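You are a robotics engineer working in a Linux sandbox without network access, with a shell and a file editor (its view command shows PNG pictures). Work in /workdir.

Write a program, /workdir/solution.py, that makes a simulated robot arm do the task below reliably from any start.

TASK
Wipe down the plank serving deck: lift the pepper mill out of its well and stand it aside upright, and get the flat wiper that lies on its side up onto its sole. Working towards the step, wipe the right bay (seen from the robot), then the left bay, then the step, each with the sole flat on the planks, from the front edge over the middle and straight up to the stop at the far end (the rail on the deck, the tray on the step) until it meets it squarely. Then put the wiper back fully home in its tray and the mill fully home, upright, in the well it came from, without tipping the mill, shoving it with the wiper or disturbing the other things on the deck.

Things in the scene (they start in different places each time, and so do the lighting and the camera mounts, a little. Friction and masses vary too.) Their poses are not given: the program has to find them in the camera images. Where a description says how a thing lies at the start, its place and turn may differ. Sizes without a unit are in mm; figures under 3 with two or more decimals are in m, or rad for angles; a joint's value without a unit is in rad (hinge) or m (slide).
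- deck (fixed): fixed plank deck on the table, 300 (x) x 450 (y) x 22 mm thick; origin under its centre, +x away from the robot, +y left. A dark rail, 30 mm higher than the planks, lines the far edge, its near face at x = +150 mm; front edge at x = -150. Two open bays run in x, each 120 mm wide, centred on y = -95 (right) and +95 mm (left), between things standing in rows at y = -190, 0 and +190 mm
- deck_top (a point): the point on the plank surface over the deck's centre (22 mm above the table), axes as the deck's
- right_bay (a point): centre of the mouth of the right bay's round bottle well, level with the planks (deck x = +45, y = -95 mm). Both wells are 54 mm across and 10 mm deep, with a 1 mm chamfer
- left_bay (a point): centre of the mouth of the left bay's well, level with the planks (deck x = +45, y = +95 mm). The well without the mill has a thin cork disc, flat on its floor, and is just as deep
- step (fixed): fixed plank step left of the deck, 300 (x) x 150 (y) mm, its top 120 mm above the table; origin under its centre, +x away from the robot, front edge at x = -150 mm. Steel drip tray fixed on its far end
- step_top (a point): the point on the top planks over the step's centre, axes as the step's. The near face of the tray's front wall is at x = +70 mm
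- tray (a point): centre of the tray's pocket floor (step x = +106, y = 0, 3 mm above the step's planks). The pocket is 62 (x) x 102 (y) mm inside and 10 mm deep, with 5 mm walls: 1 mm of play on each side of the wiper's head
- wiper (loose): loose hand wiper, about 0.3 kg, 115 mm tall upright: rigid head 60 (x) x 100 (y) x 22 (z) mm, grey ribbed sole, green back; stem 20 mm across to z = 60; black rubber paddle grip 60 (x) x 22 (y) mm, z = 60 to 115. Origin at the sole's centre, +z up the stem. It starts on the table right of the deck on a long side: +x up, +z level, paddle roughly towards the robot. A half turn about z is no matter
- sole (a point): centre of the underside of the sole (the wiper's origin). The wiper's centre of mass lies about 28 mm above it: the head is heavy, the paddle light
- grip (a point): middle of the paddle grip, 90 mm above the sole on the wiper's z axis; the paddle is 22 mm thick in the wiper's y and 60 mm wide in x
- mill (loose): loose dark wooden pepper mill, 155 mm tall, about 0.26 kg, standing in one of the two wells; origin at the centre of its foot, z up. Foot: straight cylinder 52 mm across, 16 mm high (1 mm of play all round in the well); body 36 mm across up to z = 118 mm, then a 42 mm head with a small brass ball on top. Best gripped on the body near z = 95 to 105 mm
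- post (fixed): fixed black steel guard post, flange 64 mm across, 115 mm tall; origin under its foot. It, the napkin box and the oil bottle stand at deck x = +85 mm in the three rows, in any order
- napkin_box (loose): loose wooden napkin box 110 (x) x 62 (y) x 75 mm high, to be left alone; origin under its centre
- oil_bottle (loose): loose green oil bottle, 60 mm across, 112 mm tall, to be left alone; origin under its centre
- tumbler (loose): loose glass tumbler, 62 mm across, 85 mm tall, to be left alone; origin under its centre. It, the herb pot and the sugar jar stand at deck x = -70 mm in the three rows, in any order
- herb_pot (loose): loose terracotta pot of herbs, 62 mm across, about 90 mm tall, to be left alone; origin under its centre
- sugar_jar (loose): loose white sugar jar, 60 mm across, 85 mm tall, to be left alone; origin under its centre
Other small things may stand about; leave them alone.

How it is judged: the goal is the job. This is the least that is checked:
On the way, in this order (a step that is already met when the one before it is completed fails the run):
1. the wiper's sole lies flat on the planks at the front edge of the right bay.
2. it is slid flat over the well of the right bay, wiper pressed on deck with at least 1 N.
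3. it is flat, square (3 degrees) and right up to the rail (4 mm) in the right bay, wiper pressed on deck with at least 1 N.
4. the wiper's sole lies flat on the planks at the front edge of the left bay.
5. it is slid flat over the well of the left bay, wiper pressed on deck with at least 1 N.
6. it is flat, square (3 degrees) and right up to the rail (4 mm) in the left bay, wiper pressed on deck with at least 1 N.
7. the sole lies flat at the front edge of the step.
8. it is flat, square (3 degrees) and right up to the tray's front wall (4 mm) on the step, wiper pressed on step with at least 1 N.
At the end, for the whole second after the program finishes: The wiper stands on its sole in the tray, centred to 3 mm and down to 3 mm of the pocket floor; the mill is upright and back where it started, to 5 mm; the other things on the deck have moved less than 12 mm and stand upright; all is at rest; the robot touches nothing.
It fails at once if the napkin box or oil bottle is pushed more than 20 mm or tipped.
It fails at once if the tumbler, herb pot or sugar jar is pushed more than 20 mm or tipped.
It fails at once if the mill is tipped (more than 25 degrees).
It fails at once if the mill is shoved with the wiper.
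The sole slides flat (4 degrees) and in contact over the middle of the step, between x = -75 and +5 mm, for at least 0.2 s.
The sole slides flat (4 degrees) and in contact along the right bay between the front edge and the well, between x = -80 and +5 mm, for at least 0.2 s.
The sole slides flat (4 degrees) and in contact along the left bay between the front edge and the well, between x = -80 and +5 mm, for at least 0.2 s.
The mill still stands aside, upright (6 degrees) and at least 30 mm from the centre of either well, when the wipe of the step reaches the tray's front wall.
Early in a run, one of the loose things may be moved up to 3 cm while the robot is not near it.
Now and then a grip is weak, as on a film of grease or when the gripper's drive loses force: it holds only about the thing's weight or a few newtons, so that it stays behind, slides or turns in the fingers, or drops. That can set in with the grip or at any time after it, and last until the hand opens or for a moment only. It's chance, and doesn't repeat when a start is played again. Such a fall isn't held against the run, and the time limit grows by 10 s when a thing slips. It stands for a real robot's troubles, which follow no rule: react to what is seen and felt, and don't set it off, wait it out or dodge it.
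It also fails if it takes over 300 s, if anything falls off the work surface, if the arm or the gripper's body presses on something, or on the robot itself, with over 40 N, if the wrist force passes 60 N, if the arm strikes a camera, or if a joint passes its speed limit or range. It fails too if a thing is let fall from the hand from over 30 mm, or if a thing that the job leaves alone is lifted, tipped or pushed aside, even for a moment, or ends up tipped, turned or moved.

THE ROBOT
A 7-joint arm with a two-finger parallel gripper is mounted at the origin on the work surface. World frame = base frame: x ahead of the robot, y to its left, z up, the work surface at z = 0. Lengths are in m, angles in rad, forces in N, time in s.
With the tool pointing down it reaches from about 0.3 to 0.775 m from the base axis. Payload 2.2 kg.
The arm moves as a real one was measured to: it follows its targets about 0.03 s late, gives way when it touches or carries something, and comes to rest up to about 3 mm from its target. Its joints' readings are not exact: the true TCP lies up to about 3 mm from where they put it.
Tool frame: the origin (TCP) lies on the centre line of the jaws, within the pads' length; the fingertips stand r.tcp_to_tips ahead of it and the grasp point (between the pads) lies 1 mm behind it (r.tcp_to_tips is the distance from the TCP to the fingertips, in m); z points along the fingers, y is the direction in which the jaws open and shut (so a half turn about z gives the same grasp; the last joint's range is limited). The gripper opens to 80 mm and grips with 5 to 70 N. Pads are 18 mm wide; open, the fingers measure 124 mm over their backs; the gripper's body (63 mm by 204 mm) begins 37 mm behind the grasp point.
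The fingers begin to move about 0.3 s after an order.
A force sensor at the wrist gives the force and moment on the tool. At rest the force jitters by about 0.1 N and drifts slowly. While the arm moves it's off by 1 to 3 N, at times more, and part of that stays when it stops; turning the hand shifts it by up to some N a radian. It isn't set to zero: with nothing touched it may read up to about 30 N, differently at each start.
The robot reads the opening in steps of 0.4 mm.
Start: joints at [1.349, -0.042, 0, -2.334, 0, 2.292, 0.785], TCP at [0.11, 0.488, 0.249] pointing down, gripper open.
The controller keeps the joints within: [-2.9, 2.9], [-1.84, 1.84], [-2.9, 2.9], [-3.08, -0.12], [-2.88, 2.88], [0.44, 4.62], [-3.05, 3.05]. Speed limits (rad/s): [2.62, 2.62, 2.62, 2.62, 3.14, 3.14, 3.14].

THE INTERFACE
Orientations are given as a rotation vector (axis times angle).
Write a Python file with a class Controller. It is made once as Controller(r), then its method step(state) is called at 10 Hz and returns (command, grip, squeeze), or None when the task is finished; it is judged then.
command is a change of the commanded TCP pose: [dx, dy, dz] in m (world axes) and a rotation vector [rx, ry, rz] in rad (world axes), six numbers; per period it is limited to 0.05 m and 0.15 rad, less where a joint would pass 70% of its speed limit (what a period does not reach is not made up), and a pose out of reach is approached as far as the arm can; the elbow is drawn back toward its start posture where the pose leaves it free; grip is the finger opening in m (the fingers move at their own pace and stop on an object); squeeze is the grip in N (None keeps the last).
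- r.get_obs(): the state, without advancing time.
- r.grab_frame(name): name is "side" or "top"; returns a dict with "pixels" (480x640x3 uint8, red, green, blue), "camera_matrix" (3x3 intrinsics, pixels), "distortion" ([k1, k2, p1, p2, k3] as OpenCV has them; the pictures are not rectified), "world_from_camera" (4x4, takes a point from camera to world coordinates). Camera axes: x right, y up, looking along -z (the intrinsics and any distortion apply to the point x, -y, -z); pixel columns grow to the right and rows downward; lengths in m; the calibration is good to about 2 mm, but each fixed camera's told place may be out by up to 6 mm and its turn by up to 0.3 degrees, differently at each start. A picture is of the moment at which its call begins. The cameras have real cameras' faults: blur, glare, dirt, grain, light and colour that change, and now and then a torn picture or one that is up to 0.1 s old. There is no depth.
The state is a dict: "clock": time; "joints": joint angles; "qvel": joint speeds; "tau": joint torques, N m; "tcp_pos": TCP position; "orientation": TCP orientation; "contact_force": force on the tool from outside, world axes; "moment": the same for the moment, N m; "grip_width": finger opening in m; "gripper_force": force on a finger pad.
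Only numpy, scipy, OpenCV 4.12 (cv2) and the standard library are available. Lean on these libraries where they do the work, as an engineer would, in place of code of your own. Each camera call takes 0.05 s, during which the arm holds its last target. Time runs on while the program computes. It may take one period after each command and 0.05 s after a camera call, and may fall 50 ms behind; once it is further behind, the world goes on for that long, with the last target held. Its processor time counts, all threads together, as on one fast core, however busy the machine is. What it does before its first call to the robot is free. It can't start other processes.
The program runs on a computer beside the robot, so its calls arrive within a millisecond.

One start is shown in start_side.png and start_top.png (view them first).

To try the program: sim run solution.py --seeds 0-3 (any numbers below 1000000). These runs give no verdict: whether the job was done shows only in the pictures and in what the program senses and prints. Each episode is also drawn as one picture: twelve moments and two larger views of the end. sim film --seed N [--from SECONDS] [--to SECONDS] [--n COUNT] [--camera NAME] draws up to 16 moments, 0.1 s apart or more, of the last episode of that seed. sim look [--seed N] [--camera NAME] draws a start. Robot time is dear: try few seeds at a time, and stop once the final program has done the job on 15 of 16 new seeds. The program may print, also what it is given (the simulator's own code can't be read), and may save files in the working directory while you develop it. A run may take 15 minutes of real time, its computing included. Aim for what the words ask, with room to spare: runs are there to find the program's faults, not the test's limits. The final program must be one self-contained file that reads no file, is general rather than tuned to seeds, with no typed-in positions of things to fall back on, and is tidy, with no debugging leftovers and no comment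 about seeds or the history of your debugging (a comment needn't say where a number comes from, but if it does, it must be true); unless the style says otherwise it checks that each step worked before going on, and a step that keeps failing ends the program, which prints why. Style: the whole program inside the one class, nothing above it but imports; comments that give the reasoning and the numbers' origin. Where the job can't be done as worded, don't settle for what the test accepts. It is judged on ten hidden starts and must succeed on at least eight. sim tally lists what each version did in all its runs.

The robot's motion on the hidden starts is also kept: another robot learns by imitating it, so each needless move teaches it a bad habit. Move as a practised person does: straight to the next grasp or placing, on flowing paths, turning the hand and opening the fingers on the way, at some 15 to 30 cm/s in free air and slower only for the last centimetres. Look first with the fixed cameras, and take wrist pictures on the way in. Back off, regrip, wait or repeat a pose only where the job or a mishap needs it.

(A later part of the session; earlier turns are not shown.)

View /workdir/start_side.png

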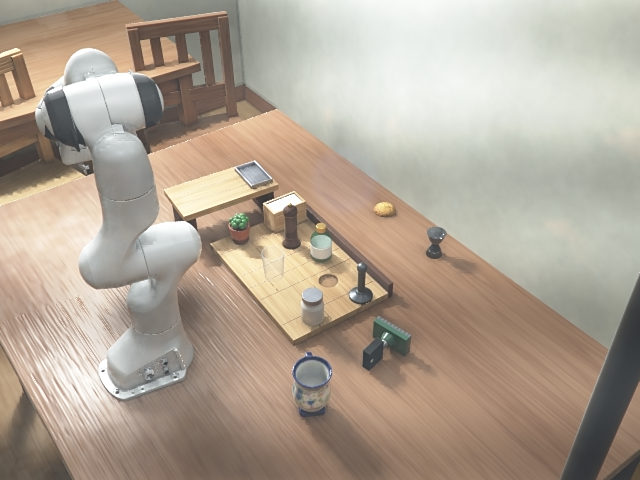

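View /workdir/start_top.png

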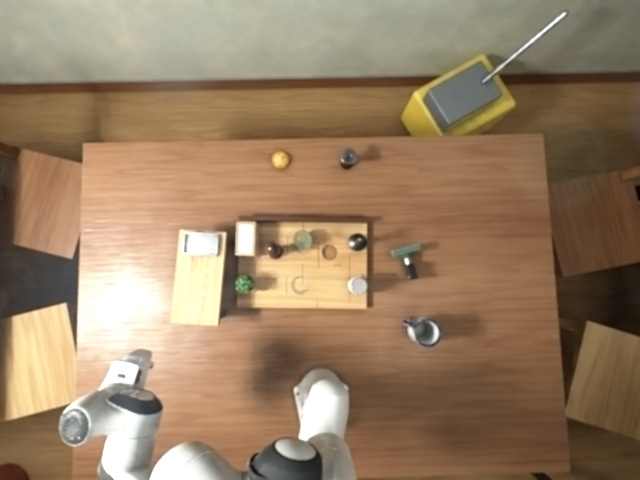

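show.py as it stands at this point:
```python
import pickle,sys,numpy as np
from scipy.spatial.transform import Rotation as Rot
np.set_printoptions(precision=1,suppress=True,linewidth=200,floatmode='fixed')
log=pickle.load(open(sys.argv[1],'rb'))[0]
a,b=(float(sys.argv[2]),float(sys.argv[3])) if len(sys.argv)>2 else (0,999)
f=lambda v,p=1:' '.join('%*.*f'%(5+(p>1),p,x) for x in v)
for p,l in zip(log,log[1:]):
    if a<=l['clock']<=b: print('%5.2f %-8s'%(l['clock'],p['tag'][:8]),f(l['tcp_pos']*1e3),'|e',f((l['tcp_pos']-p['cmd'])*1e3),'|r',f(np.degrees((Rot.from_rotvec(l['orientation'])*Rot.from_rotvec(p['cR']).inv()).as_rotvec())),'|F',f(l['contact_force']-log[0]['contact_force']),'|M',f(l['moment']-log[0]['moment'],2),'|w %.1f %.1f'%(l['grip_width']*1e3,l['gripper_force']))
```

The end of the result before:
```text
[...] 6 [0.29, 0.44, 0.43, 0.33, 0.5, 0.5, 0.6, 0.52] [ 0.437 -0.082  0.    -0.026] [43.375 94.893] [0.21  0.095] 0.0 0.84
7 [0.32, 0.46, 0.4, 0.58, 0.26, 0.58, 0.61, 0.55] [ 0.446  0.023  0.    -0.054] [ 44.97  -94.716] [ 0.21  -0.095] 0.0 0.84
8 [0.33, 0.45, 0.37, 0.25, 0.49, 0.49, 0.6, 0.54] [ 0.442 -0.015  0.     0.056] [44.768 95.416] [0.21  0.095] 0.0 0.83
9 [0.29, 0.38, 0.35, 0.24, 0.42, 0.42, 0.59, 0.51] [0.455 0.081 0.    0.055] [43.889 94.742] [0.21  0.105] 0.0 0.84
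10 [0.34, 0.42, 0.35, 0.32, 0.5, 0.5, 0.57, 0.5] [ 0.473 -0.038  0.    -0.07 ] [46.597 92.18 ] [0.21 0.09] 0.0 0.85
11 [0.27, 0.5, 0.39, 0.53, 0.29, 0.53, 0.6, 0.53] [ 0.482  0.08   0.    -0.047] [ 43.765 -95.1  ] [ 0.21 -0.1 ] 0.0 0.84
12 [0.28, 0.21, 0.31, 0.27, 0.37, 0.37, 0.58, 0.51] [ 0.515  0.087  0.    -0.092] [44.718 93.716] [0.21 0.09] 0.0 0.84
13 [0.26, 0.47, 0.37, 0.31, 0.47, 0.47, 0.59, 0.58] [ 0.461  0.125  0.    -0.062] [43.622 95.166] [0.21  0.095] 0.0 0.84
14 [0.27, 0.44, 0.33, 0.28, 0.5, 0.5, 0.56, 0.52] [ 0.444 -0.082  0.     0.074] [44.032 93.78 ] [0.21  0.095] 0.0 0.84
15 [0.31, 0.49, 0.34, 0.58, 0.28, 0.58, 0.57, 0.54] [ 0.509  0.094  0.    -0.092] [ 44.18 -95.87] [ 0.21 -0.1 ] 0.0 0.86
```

```bash
cd /workdir; cat > rd.sh <<'E'
#!/bin/bash
cat solution.py devtail.py $2 > dev.py; sim run dev.py --seeds $1
E
chmod +x rd.sh; ./rd.sh 0-1
```

```text
seed 0: ran (40.71 s, 0.81 s of it while the program computed)
  peaks (forces smoothed over 0.04 s; joint_speed as a share of its limit): {'wrist_N': 10.76, 'joint_speed': 0.43}
  printed:
       . deck [ 0.507 -0.052  0.    -0.099] step [ 0.5    0.278  0.    -0.081] wiper [ 0.069 -0.343  0.   ] 0.07 well [0.044 0.095 0.012] aside [0.21  0.095 0.   ]
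    7.6 s, mill aside: done
       . 9.4 lying wiper 1 score 0.48 d [0.  0.2 0.  0.1] hand [0. 0. 0.]
       . 13.3 wiper 1 score 0.36 d [ 1.4 -2.5  0.   0. ] hand [-4.   1.2 97.7]
       . 16.5 wiper 1 score 0.38 d [3.6 0.5 0.  0. ] hand [-2.5  3.7 97.3]
    Met the stop +1.9 mm from where it was seen, pressing down with 10.3 N.
    19.0 s, right bay: done
       . 22.0 wiper 1 score 0.27 d [2.6 0.5 0.  0. ] hand [-0.8  2.8 97.3]
    Met the stop +1.5 mm from where it was seen, pressing down with 9.2 N.
    24.4 s, left bay: done
       . 27.2 wiper 1 score 0.39 d [ 2.7 -0.3  0.   0. ] hand [ 0.2  2.1 97.1]
    Met the stop +1.7 mm from where it was seen, pressing down with 10.7 N.
       . 29.3 wiper 1 score 0.39 d [ 0.5 -2.2  0.   0. ] hand [ 1.3  2.2 97.1]
       . seat True 1.7 s [-2.1  1.1  0.6] [-0.1 -0.8  6.5]
       . 32.3 mill 2 score 0.52 d [-1.9 -2.2  0.   0. ] hand [0. 0. 0.]
    32.7 s, step and tray: done
       . seat True 1.0 s [ 0.9  1.  -0.3] [-0.3  0.8  4.7]
       . 39.4 mill 1 score 0.52 d [-0.2 -0.2  0.   0. ] hand [0. 0. 0.]
    39.4 s, mill home: done
    Finished.
    logs/1799222470352522484.pkl q4min -2.84 q4max -1.43
seed 1: ran (26.38 s, 0.83 s of it while the program computed)
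  peaks (forces smoothed over 0.04 s; joint_speed as a share of its limit): {'wrist_N': 12.15, 'joint_speed': 0.39}
  printed:
       . deck [0.48  0.099 0.    0.09 ] step [0.387 0.411 0.    0.077] wiper [ 0.042 -0.358  0.   ] -0.07 well [0.0445 0.093  0.012 ] aside [0.21  0.095 0.   ]
    7.0 s, mill aside: done
       . 8.8 lying wiper 1 score 0.38 d [0.2 0.  0.  0. ] hand [0. 0. 0.]
       . 12.7 wiper 1 score 0.32 d [ 3.  -0.7  0.   0. ] hand [-3.7  1.2 97.6]
    16.1 s, right bay: the wiper has slid in the fingers
       . 16.6 wiper 1 score 0.37 d [ 1.5  1.2  0.  -0.6] hand [0. 0. 0.]
       . 17.8 wiper 1 score 0.41 d [0.  0.1 0.  0. ] hand [ 0.   0.8 97.8]
       . 19.0 wiper 1 score 0.38 d [-0.1  0.1  0.   0. ] hand [ 0.1  0.7 97.7]
    Met the stop +2.1 mm from where it was seen, pressing down with 8.9 N.
    21.4 s, right bay: done
       . 24.1 wiper 1 score 0.38 d [2.6 0.3 0.  0. ] hand [-2.1  0.6 97.7]
    Stopped: the hand or its load ran into something.
    logs/1799222463221884369.pkl q4min -2.90 q4max -1.50
seed 0 drawn, picture: /workdir/pics/film_19_0.png
seed 1 drawn, picture: /workdir/pics/film_19_1.png
2 run
```

```bash
cd /workdir; python3 show.py logs/1799222463221884369.pkl 11 16.3; python3 show.py logs/1799222463221884369.pkl 23.3 27; echo; python3 show.py logs/1799222470352522484.pkl 28.3 32.5
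```

View /workdir/pics/film_19_0.png

```text
11.08 right_wi 462.4 -255.2  45.7 |e  -2.1   0.7  -5.1 |r  -0.1  -0.1   0.0 |F  -3.9   0.2  -0.9 |M   0.13   0.19  -0.01 |w 22.1 5.0
11.18 right_wi 469.1 -255.2  57.5 |e  -2.6   0.6  -3.7 |r  -0.0  -0.2   0.0 |F  -2.6   0.5  -1.2 |M   0.13   0.05   0.00 |w 22.1 5.0
11.28 right_wi 478.0 -254.9  69.0 |e  -3.7   0.7  -3.3 |r  -0.0  -0.2   0.0 |F  -3.0   0.6  -0.7 |M   0.09   0.22  -0.02 |w 22.1 5.0
11.38 right_wi 489.5 -254.6  79.5 |e  -4.9   0.8  -3.1 |r  -0.0  -0.2   0.0 |F  -3.4  -0.1  -0.2 |M   0.06   0.25  -0.02 |w 22.1 5.0
11.48 right_wi 503.7 -254.1  89.9 |e  -5.5   1.0  -1.5 |r  -0.0  -0.3   0.0 |F  -2.4  -0.2  -1.9 |M   0.01   0.05  -0.05 |w 22.1 5.0
11.58 right_wi 519.5 -253.5  98.0 |e  -6.0   1.4   0.3 |r  -0.0  -0.3   0.0 |F  -3.4  -0.2   0.5 |M  -0.03   0.21  -0.06 |w 22.1 5.0
11.68 right_wi 535.7 -253.4 102.8 |e  -6.0   1.2   1.4 |r  -0.0  -0.3   0.0 |F  -3.7  -0.7   1.6 |M   0.07   0.23  -0.05 |w 22.1 5.0
11.78 right_wi 551.8 -253.1 104.9 |e  -5.1   1.3   2.3 |r  -0.0  -0.3   0.0 |F  -2.1   0.1   2.4 |M   0.05   0.12  -0.06 |w 22.1 5.0
11.88 right_wi 566.1 -252.9 104.6 |e  -3.8   1.3   2.8 |r  -0.0  -0.3   0.0 |F  -2.5   0.5   3.9 |M   0.08   0.01  -0.05 |w 22.1 5.0
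11.98 right_wi 577.5 -252.7 103.0 |e  -2.4   1.3   2.7 |r   0.0  -0.3   0.0 |F  -0.9  -0.6   3.3 |M   0.11  -0.11  -0.04 |w 22.1 5.0
12.08 right_wi 585.5 -252.6 101.0 |e  -0.8   1.3   2.4 |r   0.0  -0.3   0.0 |F  -0.5   0.4   2.8 |M   0.15  -0.21  -0.04 |w 22.1 5.0
12.18 right_wi 589.4 -252.5  99.8 |e   0.9   1.3   1.8 |r   0.0  -0.3   0.0 |F  -0.7   0.6   3.4 |M   0.19  -0.24  -0.05 |w 22.1 5.0
12.28 right_wi 588.6 -252.6  98.1 |e   0.0   1.2   0.1 |r   0.0  -0.0   0.0 |F  -2.3   0.2  -0.3 |M   0.07   0.03  -0.04 |w 26.1 0.0
12.38 close    588.1 -253.1  97.6 |e  -0.4   0.7  -0.4 |r   0.0   0.0  -0.0 |F  -2.3  -0.1   0.1 |M   0.06  -0.00  -0.02 |w 26.9 0.0
12.48 close    588.2 -253.0  97.6 |e  -0.3   0.9  -0.4 |r   0.1   0.0  -0.0 |F  -2.5   0.0   0.3 |M   0.06   0.01  -0.03 |w 26.9 0.0
12.58 close    588.3 -252.8  97.6 |e  -0.3   1.1  -0.4 |r   0.0   0.0  -0.0 |F  -2.3   0.3  -0.0 |M   0.07   0.02  -0.03 |w 26.9 0.0
12.68 close    588.3 -252.8  97.6 |e  -0.3   1.1  -0.4 |r   0.1   0.0  -0.0 |F  -1.4  -0.3  -1.6 |M  -0.05  -0.14   0.07 |w 21.3 70.1
12.83 move     588.3 -252.8  97.6 |e  -0.3   1.1  -1.6 |r   0.1   0.0  -0.0 |F  -2.2   0.1  -1.5 |M   0.09  -0.04  -0.04 |w 21.3 70.0
12.93 move     588.5 -252.9  98.6 |e  -0.0   0.9  -5.2 |r   0.0   0.0  -0.0 |F  -2.2   0.4  -3.8 |M   0.07   0.03  -0.03 |w 21.3 70.0
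13.03 move     589.0 -253.2 105.5 |e   0.5   0.5  -8.5 |r  -0.0  -0.1  -0.0 |F  -2.5   0.2  -4.3 |M   0.06   0.03  -0.03 |w 21.3 70.0
13.13 move     589.5 -253.3 121.8 |e   1.1   0.3  -9.4 |r  -0.1  -0.1  -0.1 |F  -1.8   0.8  -3.5 |M   0.05  -0.01  -0.04 |w 21.3 70.0
13.23 move     589.4 -252.9 145.0 |e   1.1   0.4  -9.1 |r  -0.1  -0.2  -0.1 |F  -0.8   0.0  -3.6 |M   0.05  -0.02  -0.04 |w 21.3 70.0
13.33 move     588.4 -251.9 171.4 |e   1.4  -0.0  -9.0 |r  -0.1  -0.2  -0.1 |F  -1.3   0.1  -3.7 |M   0.03  -0.02  -0.03 |w 21.3 70.0
13.43 move     586.1 -248.9 198.4 |e   3.0  -1.6  -7.7 |r   0.0  -0.2  -0.1 |F  -2.2  -0.6  -3.3 |M  -0.01  -0.06  -0.02 |w 21.3 70.0
13.53 move     580.1 -241.8 222.4 |e   5.3  -4.0  -5.0 |r   0.2  -0.1  -0.0 |F  -1.7  -0.7  -2.5 |M  -0.07  -0.12  -0.04 |w 21.3 70.0
13.63 move     568.4 -228.7 239.5 |e   6.8  -5.7  -2.6 |r   0.3   0.1  -0.1 |F  -1.3  -1.5  -2.4 |M  -0.08  -0.08  -0.03 |w 21.3 70.0
13.73 move     552.2 -209.5 248.6 |e   7.1  -5.1  -1.0 |r   0.3   0.3  -0.0 |F  -1.7  -0.3  -2.4 |M   0.03  -0.03  -0.04 |w 21.3 70.0
13.83 move     534.0 -188.3 251.8 |e   7.0  -4.3  -0.4 |r   0.4   0.5   0.0 |F  -1.0  -0.5  -3.4 |M   0.07  -0.03  -0.04 |w 21.3 70.0
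13.93 move     515.2 -167.6 251.7 |e   6.6  -4.3  -0.9 |r   0.3   0.4   0.0 |F  -2.2   0.2  -2.8 |M   0.05  -0.01  -0.04 |w 21.3 70.0
14.03 move     496.4 -147.1 250.8 |e   6.3  -4.5  -1.8 |r   0.3   0.5   0.0 |F  -2.0  -0.4  -3.5 |M   0.05   0.02  -0.04 |w 21.3 70.0
14.13 move     478.0 -126.6 250.9 |e   6.3  -4.6  -1.6 |r   0.2   0.5   0.1 |F  -1.9  -0.1  -3.1 |M   0.04  -0.02  -0.02 |w 21.3 70.0
14.23 move     459.4 -106.0 251.3 |e   6.1  -4.8  -1.3 |r   0.0   0.5   0.1 |F  -2.5  -0.5  -1.6 |M   0.03   0.00  -0.03 |w 21.3 70.0
14.33 move     440.7 -85.3 251.2 |e   5.9  -4.7  -1.3 |r   0.0   0.5   0.1 |F  -2.5  -0.3  -2.7 |M   0.06  -0.00  -0.03 |w 21.3 70.0
14.43 move     422.2 -64.7 250.5 |e   5.7  -4.7  -0.5 |r  -0.0   0.5   0.1 |F  -2.2   0.5  -3.1 |M   0.08  -0.01  -0.04 |w 21.3 70.0
14.53 move     404.1 -44.6 247.0 |e   4.8  -4.0   1.7 |r  -0.0   0.5   0.1 |F  -2.7   0.7  -2.7 |M   0.11   0.02  -0.03 |w 21.3 70.0
14.63 move     387.7 -27.0 237.6 |e   2.7  -2.5   4.4 |r  -0.1   0.5   0.2 |F  -2.3   0.8  -1.9 |M   0.15   0.08  -0.04 |w 21.3 70.0
14.73 move     375.1 -14.3 220.4 |e   0.1  -0.9   6.6 |r  -0.1   0.5   0.1 |F  -3.3   1.0  -2.2 |M   0.17   0.07  -0.03 |w 21.3 70.0
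14.83 move     367.1  -7.4 197.6 |e  -2.7   0.1   7.7 |r  -0.1   0.5   0.1 |F  -3.0   0.6  -2.3 |M   0.15   0.11  -0.03 |w 21.3 70.0
14.93 move     364.4  -4.9 172.3 |e  -3.5   0.5   6.2 |r   0.0   0.5   0.0 |F  -2.9   0.1  -3.4 |M   0.09   0.09  -0.02 |w 21.3 70.0
15.03 move     365.1  -4.2 149.8 |e  -2.6   1.0   2.8 |r   0.2   0.5  -0.0 |F  -2.1  -0.9  -3.9 |M   0.05   0.01  -0.02 |w 21.3 70.0
15.13 move     366.3  -3.7 134.6 |e  -1.4   1.5   0.1 |r   0.2   0.4  -0.0 |F  -2.1  -0.2  -4.2 |M   0.05  -0.00  -0.03 |w 21.3 70.0
15.23 move     366.6  -3.7 127.3 |e  -1.1   1.5  -0.4 |r   0.2   0.3  -0.0 |F  -2.5   0.3  -3.8 |M   0.06   0.00  -0.04 |w 21.3 70.0
15.33 touch    366.8  -4.3 124.9 |e  -1.6   1.6  -0.7 |r   0.1   0.2  -0.0 |F  -2.3   0.1  -3.7 |M   0.07   0.01  -0.05 |w 21.3 70.0
15.43 touch    367.0  -5.3 124.0 |e  -1.9   1.0   0.6 |r   0.1   0.2  -0.0 |F  -2.2  -0.2  -2.3 |M   0.05   0.01  -0.04 |w 21.3 70.0
15.53 touch    367.2  -5.8 121.8 |e  -2.2   0.5   0.6 |r   0.1   0.2  -0.0 |F  -2.4   0.1  -3.1 |M   0.04   0.02  -0.05 |w 21.3 70.0
15.63 touch    367.8  -5.6 119.3 |e  -1.9   0.5   0.3 |r   0.1   0.2  -0.0 |F -10.3  -0.9  18.0 |M  -0.32   1.76   0.00 |w 21.3 70.0
15.73 press    369.1  -5.3 120.1 |e  -0.6   0.7  -3.4 |r   0.1   0.0  -0.0 |F  -2.0   0.4  -4.0 |M   0.09  -0.02  -0.03 |w 21.3 70.0
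15.83 press    369.0  -5.4 120.9 |e  -0.6   0.7   0.7 |r   0.1   0.1  -0.0 |F  -2.1   0.0  -2.8 |M   0.04  -0.01  -0.02 |w 21.3 70.0
15.93 press    368.6  -5.3 119.2 |e  -1.1   0.8   1.9 |r   0.1   0.2  -0.0 |F  -7.4   0.3  12.3 |M  -0.09   1.24   0.00 |w 21.3 70.0
16.03 press    369.2  -5.2 119.3 |e  -0.4   0.8  -0.6 |r   0.1   0.1  -0.0 |F  -2.8   0.3  -0.7 |M   0.05   0.09  -0.05 |w 21.3 70.0
16.13 press    369.2  -5.2 119.3 |e  -0.5   0.8   1.5 |r   0.1   0.1  -0.0 |F  -3.7  -0.3   2.7 |M  -0.15   0.30  -0.06 |w 21.3 70.0
16.23 release  369.2  -5.2 119.3 |e   0.0   0.0   0.0 |r   0.1   0.1  -0.0 |F  -3.0  -1.1   1.5 |M  -0.27   0.19  -0.04 |w 21.3 70.0
23.33 move     333.6 153.2 135.3 |e  -3.5  -4.4  -0.4 |r   0.1  -0.1   0.1 |F  -3.7   1.1  -2.8 |M   0.15   0.10  -0.03 |w 21.3 70.0
23.43 move     338.6 170.1 135.0 |e  -4.4  -2.0   0.5 |r   0.2  -0.1   0.1 |F  -2.9   1.5  -2.7 |M   0.20   0.09  -0.03 |w 21.3 70.0
23.53 move     345.6 179.0 132.6 |e  -3.0  -0.6   1.2 |r   0.1   0.1   0.0 |F  -1.9   0.5  -3.0 |M   0.15  -0.05  -0.03 |w 21.3 70.0
23.63 move     350.1 182.2 128.2 |e  -1.5  -0.3   0.5 |r   0.0   0.3  -0.0 |F  -2.3  -0.0  -3.4 |M   0.09  -0.03  -0.04 |w 21.3 70.0
23.73 touch    351.8 182.7 124.7 |e  -0.8  -0.0  -0.9 |r   0.0   0.3  -0.0 |F  -2.1   0.1  -3.8 |M   0.09  -0.05  -0.03 |w 21.3 70.0
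23.83 touch    352.0 182.6 123.4 |e  -1.0  -0.1  -0.0 |r   0.0   0.3  -0.0 |F  -2.1  -0.4  -3.0 |M   0.05  -0.00  -0.03 |w 21.3 70.0
23.93 touch    352.0 182.8 122.0 |e  -1.2  -0.0   0.8 |r  -0.0   0.2  -0.0 |F  -2.2  -0.0  -2.9 |M   0.08   0.01  -0.02 |w 21.3 70.0
24.03 touch    352.2 182.9 119.8 |e  -1.2  -0.0   0.9 |r   0.0   0.2  -0.0 |F  -1.3   0.4  -2.0 |M   0.18  -0.09  -0.02 |w 21.3 70.0
24.13 touch    353.0 183.0 119.7 |e  -0.5   0.1   2.9 |r   0.0   0.0  -0.0 |F  -3.6  -0.4   3.8 |M   0.09   0.29  -0.04 |w 21.3 70.0
24.28 move     353.4 183.1 119.7 |e  -1.3   0.1   2.9 |r   0.0  -0.0  -0.0 |F  -7.2  -1.7  14.4 |M  -0.15   1.03  -0.01 |w 21.3 70.0
24.38 move     356.0 183.6 119.8 |e  -3.2   0.2   3.0 |r   0.1  -0.1  -0.0 |F  -3.0   0.1  -1.8 |M   0.11   0.13  -0.05 |w 21.3 70.0
24.48 move     363.4 184.6 119.8 |e  -5.5   0.3   2.9 |r   0.1  -0.2  -0.1 |F  -1.8   0.2   1.2 |M   0.06  -0.04  -0.02 |w 21.3 70.0
24.58 move     376.5 185.8 119.7 |e  -6.6   0.2   2.9 |r   0.2  -0.3  -0.2 |F  -3.5   0.7   2.0 |M   0.21   0.35  -0.01 |w 21.3 70.0
24.68 move     393.2 187.3 119.8 |e  -6.3   0.2   3.0 |r   0.2  -0.3  -0.2 |F -12.2  -1.2  22.0 |M  -0.24   2.32  -0.03 |w 21.3 70.0
24.78 move     410.4 188.8 119.8 |e  -5.7   0.2   3.0 |r   0.2  -0.2  -0.2 |F  -1.5   1.0  -2.2 |M   0.14   0.03  -0.04 |w 21.3 70.0
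24.88 move     426.8 190.3 119.8 |e  -5.9   0.2   2.9 |r   0.2  -0.2  -0.2 |F  -1.2   0.6  -1.4 |M   0.19  -0.25  -0.01 |w 21.3 70.0
24.98 move     443.2 191.7 119.8 |e  -6.2   0.1   2.9 |r   0.2  -0.2  -0.2 |F  -2.2   0.0   1.9 |M   0.16   0.18  -0.05 |w 21.3 70.0

28.36 move     507.8 280.3 217.3 |e  -5.1   1.0   2.7 |r   0.2  -0.1  -0.2 |F   0.0  -2.3   6.1 |M  -0.14   0.56   0.01 |w 21.3 70.0
28.46 move     519.9 279.5 217.3 |e  -3.4   0.9   2.7 |r   0.2  -0.1  -0.2 |F  -0.2  -2.9   5.6 |M  -0.16   0.53   0.01 |w 21.3 70.0
28.56 move     527.4 279.1 217.3 |e  -1.9   1.0   2.7 |r   0.2  -0.0  -0.2 |F   0.2  -3.1   5.5 |M  -0.12   0.48   0.03 |w 21.3 70.0
28.66 touch    530.5 278.8 217.3 |e  -0.9   1.4   2.7 |r   0.2  -0.0  -0.2 |F   0.7  -2.4   5.5 |M   0.01   0.48   0.03 |w 21.3 70.0
28.76 touch    531.6 278.3 217.4 |e  -2.0   1.6   2.7 |r   0.2  -0.0  -0.1 |F   0.0  -1.7   5.1 |M   0.08   0.52   0.02 |w 21.3 70.0
28.86 touch    533.6 277.6 217.4 |e  -2.1   1.3   2.7 |r   0.1  -0.1  -0.1 |F   0.1  -1.8   5.1 |M   0.07   0.55   0.02 |w 21.3 70.0
28.96 touch    536.2 276.9 217.4 |e  -1.8   0.9   2.7 |r   0.1  -0.1  -0.1 |F   0.3  -2.1   5.2 |M   0.04   0.55   0.03 |w 21.3 70.0
29.06 touch    538.0 276.6 217.5 |e  -2.1   0.6   2.8 |r   0.0  -0.0  -0.1 |F  -1.9  -2.7   6.3 |M  -0.00   1.00   0.14 |w 21.3 70.0
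29.16 touch    538.8 276.5 217.7 |e  -3.6   0.7   3.0 |r  -0.0   0.1   0.0 |F  -3.2  -3.8   7.0 |M  -0.07   1.49   0.21 |w 21.3 70.0
29.26 wipe     539.3 276.5 217.8 |e  -3.1   0.7   3.1 |r  -0.0   0.3   0.0 |F  -4.2  -3.3   6.7 |M  -0.09   1.59   0.23 |w 21.3 70.0
29.46 move     539.3 276.5 217.8 |e  -2.8   0.6   2.2 |r  -0.0   0.3   0.0 |F  -4.2  -3.7   6.4 |M  -0.17   1.56   0.24 |w 21.3 70.0
29.56 move     539.1 276.8 218.0 |e  -1.9   0.4  -1.4 |r  -0.1   0.3   0.0 |F  -1.8  -3.3   0.3 |M  -0.12   1.05   0.17 |w 21.3 70.0
29.66 move     538.7 277.5 219.6 |e  -0.1   0.2  -7.5 |r  -0.1   0.2   0.1 |F   1.1  -2.9  -5.4 |M  -0.09   0.42   0.08 |w 21.3 70.0
29.76 move     538.1 278.8 228.5 |e   0.4   0.4  -7.8 |r   0.0   0.0   0.1 |F   1.6  -1.8  -3.7 |M  -0.07   0.19   0.05 |w 21.3 70.0
29.86 move     538.7 279.5 241.3 |e  -1.8   0.6  -2.2 |r   0.0  -0.2   0.0 |F   2.1  -2.0  -1.8 |M  -0.05   0.05   0.02 |w 21.3 70.0
29.96 move     544.0 278.7 247.4 |e  -5.8   0.3   0.9 |r  -0.0  -0.2  -0.1 |F   1.5  -2.2  -2.0 |M  -0.07   0.15   0.01 |w 21.3 70.0
30.06 move     556.9 277.4 246.5 |e  -7.9   0.1  -0.6 |r  -0.1  -0.2  -0.1 |F   1.1  -2.8  -2.4 |M  -0.06   0.13   0.01 |w 21.3 70.0
30.16 move     575.1 275.8 243.9 |e  -6.2  -0.2  -3.1 |r  -0.0  -0.2  -0.2 |F   2.3  -2.7  -3.2 |M  -0.06  -0.04   0.02 |w 21.3 70.0
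30.26 move     591.3 274.1 242.7 |e  -3.4  -0.7  -2.6 |r  -0.0  -0.2  -0.2 |F   3.3  -2.4  -3.4 |M  -0.11  -0.13   0.02 |w 21.3 70.0
30.36 move     600.9 273.7 240.8 |e  -1.1  -0.6  -1.1 |r  -0.0  -0.1  -0.1 |F   3.2  -3.3  -3.1 |M  -0.10  -0.14   0.03 |w 21.3 70.0
30.46 move     603.9 274.1 236.8 |e  -0.7   0.1  -1.1 |r  -0.1   0.1  -0.1 |F   2.7  -2.9  -3.0 |M  -0.06  -0.07   0.01 |w 21.3 70.0
30.56 touch    604.1 274.2 233.5 |e  -0.9   0.1  -2.3 |r  -0.2   0.2  -0.1 |F   2.0  -3.1  -3.4 |M  -0.08   0.01   0.02 |w 21.3 70.0
30.66 touch    604.7 274.3 232.5 |e  -0.8   0.2  -1.0 |r  -0.1   0.2  -0.1 |F   2.6  -3.0  -2.6 |M  -0.06  -0.05   0.02 |w 21.3 70.0
30.76 touch    604.9 274.2 231.0 |e  -0.8   0.0  -0.3 |r  -0.1   0.2  -0.1 |F   2.1  -2.7  -2.5 |M  -0.07  -0.01   0.01 |w 21.3 70.0
30.86 touch    605.6 274.4 230.5 |e  -0.2   0.3   1.3 |r  -0.0   0.1  -0.1 |F   1.2  -3.3   2.6 |M  -0.13   0.16   0.03 |w 21.3 70.0
30.96 seat     605.5 274.4 230.4 |e   0.4   0.4   1.3 |r  -0.0   0.1  -0.1 |F   1.3  -3.7   3.2 |M  -0.15   0.16   0.01 |w 21.3 70.0
31.06 seat     605.4 274.4 230.4 |e   0.9   0.8   1.2 |r  -0.1   0.1  -0.1 |F   1.8  -3.1   3.1 |M  -0.07   0.05   0.02 |w 21.3 70.0
31.16 seat     605.2 274.5 230.4 |e   1.4   1.0   1.2 |r  -0.0   0.0  -0.1 |F   2.8  -2.2   2.6 |M   0.00  -0.16   0.03 |w 21.3 70.0
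31.26 seat     604.9 274.6 230.3 |e   1.5   0.6   1.2 |r  -0.0  -0.1  -0.1 |F   3.2  -2.7   2.7 |M  -0.17  -0.30  -0.01 |w 21.3 70.0
31.36 seat     604.7 274.8 230.3 |e   1.8   0.3   1.3 |r  -0.0  -0.1  -0.1 |F   3.5  -3.3   3.0 |M  -0.26  -0.35  -0.02 |w 21.3 70.0
31.46 seat     604.4 275.0 230.3 |e   1.9  -0.1   1.3 |r  -0.1  -0.1  -0.0 |F   3.2  -3.6   2.9 |M  -0.35  -0.35  -0.00 |w 21.3 70.0
31.56 seat     603.7 275.4 230.0 |e   1.8   0.1   1.0 |r  -0.1  -0.0  -0.0 |F   2.7  -3.9   2.7 |M  -0.21  -0.27  -0.03 |w 21.3 70.0
31.66 seat     602.4 275.6 228.6 |e   1.2   0.6  -0.4 |r  -0.0   0.1   0.0 |F   4.6  -2.0  -2.9 |M   0.05  -0.65   0.15 |w 21.3 70.0
31.76 touch    602.1 275.5 226.4 |e   0.8   0.5  -0.4 |r  -0.0  -0.1   0.0 |F   4.2  -1.7  -2.2 |M   0.12  -0.63   0.14 |w 21.3 70.0
31.86 touch    602.1 275.5 224.6 |e   0.8   0.5   0.1 |r   0.0  -0.1   0.0 |F   4.5  -1.9  -1.9 |M   0.12  -0.66   0.16 |w 21.3 70.0
31.96 touch    602.2 275.5 222.5 |e   0.9   0.5   0.1 |r  -0.0  -0.1   0.0 |F   4.4  -1.9  -2.3 |M   0.12  -0.67   0.15 |w 21.3 70.0
32.06 touch    602.6 275.3 220.8 |e   1.3   0.3   0.7 |r   0.0  -0.1  -0.0 |F   4.0  -2.3   1.2 |M   0.16  -0.45   0.14 |w 21.3 70.0
32.16 touch    602.6 275.3 220.7 |e   1.3   0.3   2.7 |r   0.0  -0.1  -0.0 |F   4.4  -2.8   3.5 |M  -0.04  -0.50   0.15 |w 21.3 70.0
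32.26 release  602.8 275.3 220.8 |e   0.2   0.0   0.1 |r   0.0  -0.2  -0.0 |F   3.5  -2.7  -0.0 |M   0.02  -0.31   0.15 |w 21.3 70.0
32.46 release  602.9 275.3 220.8 |e   0.3   0.0   0.1 |r   0.0  -0.2  -0.0 |F   3.3  -2.9   0.3 |M  -0.03  -0.22   0.15 |w 21.3 70.0
```

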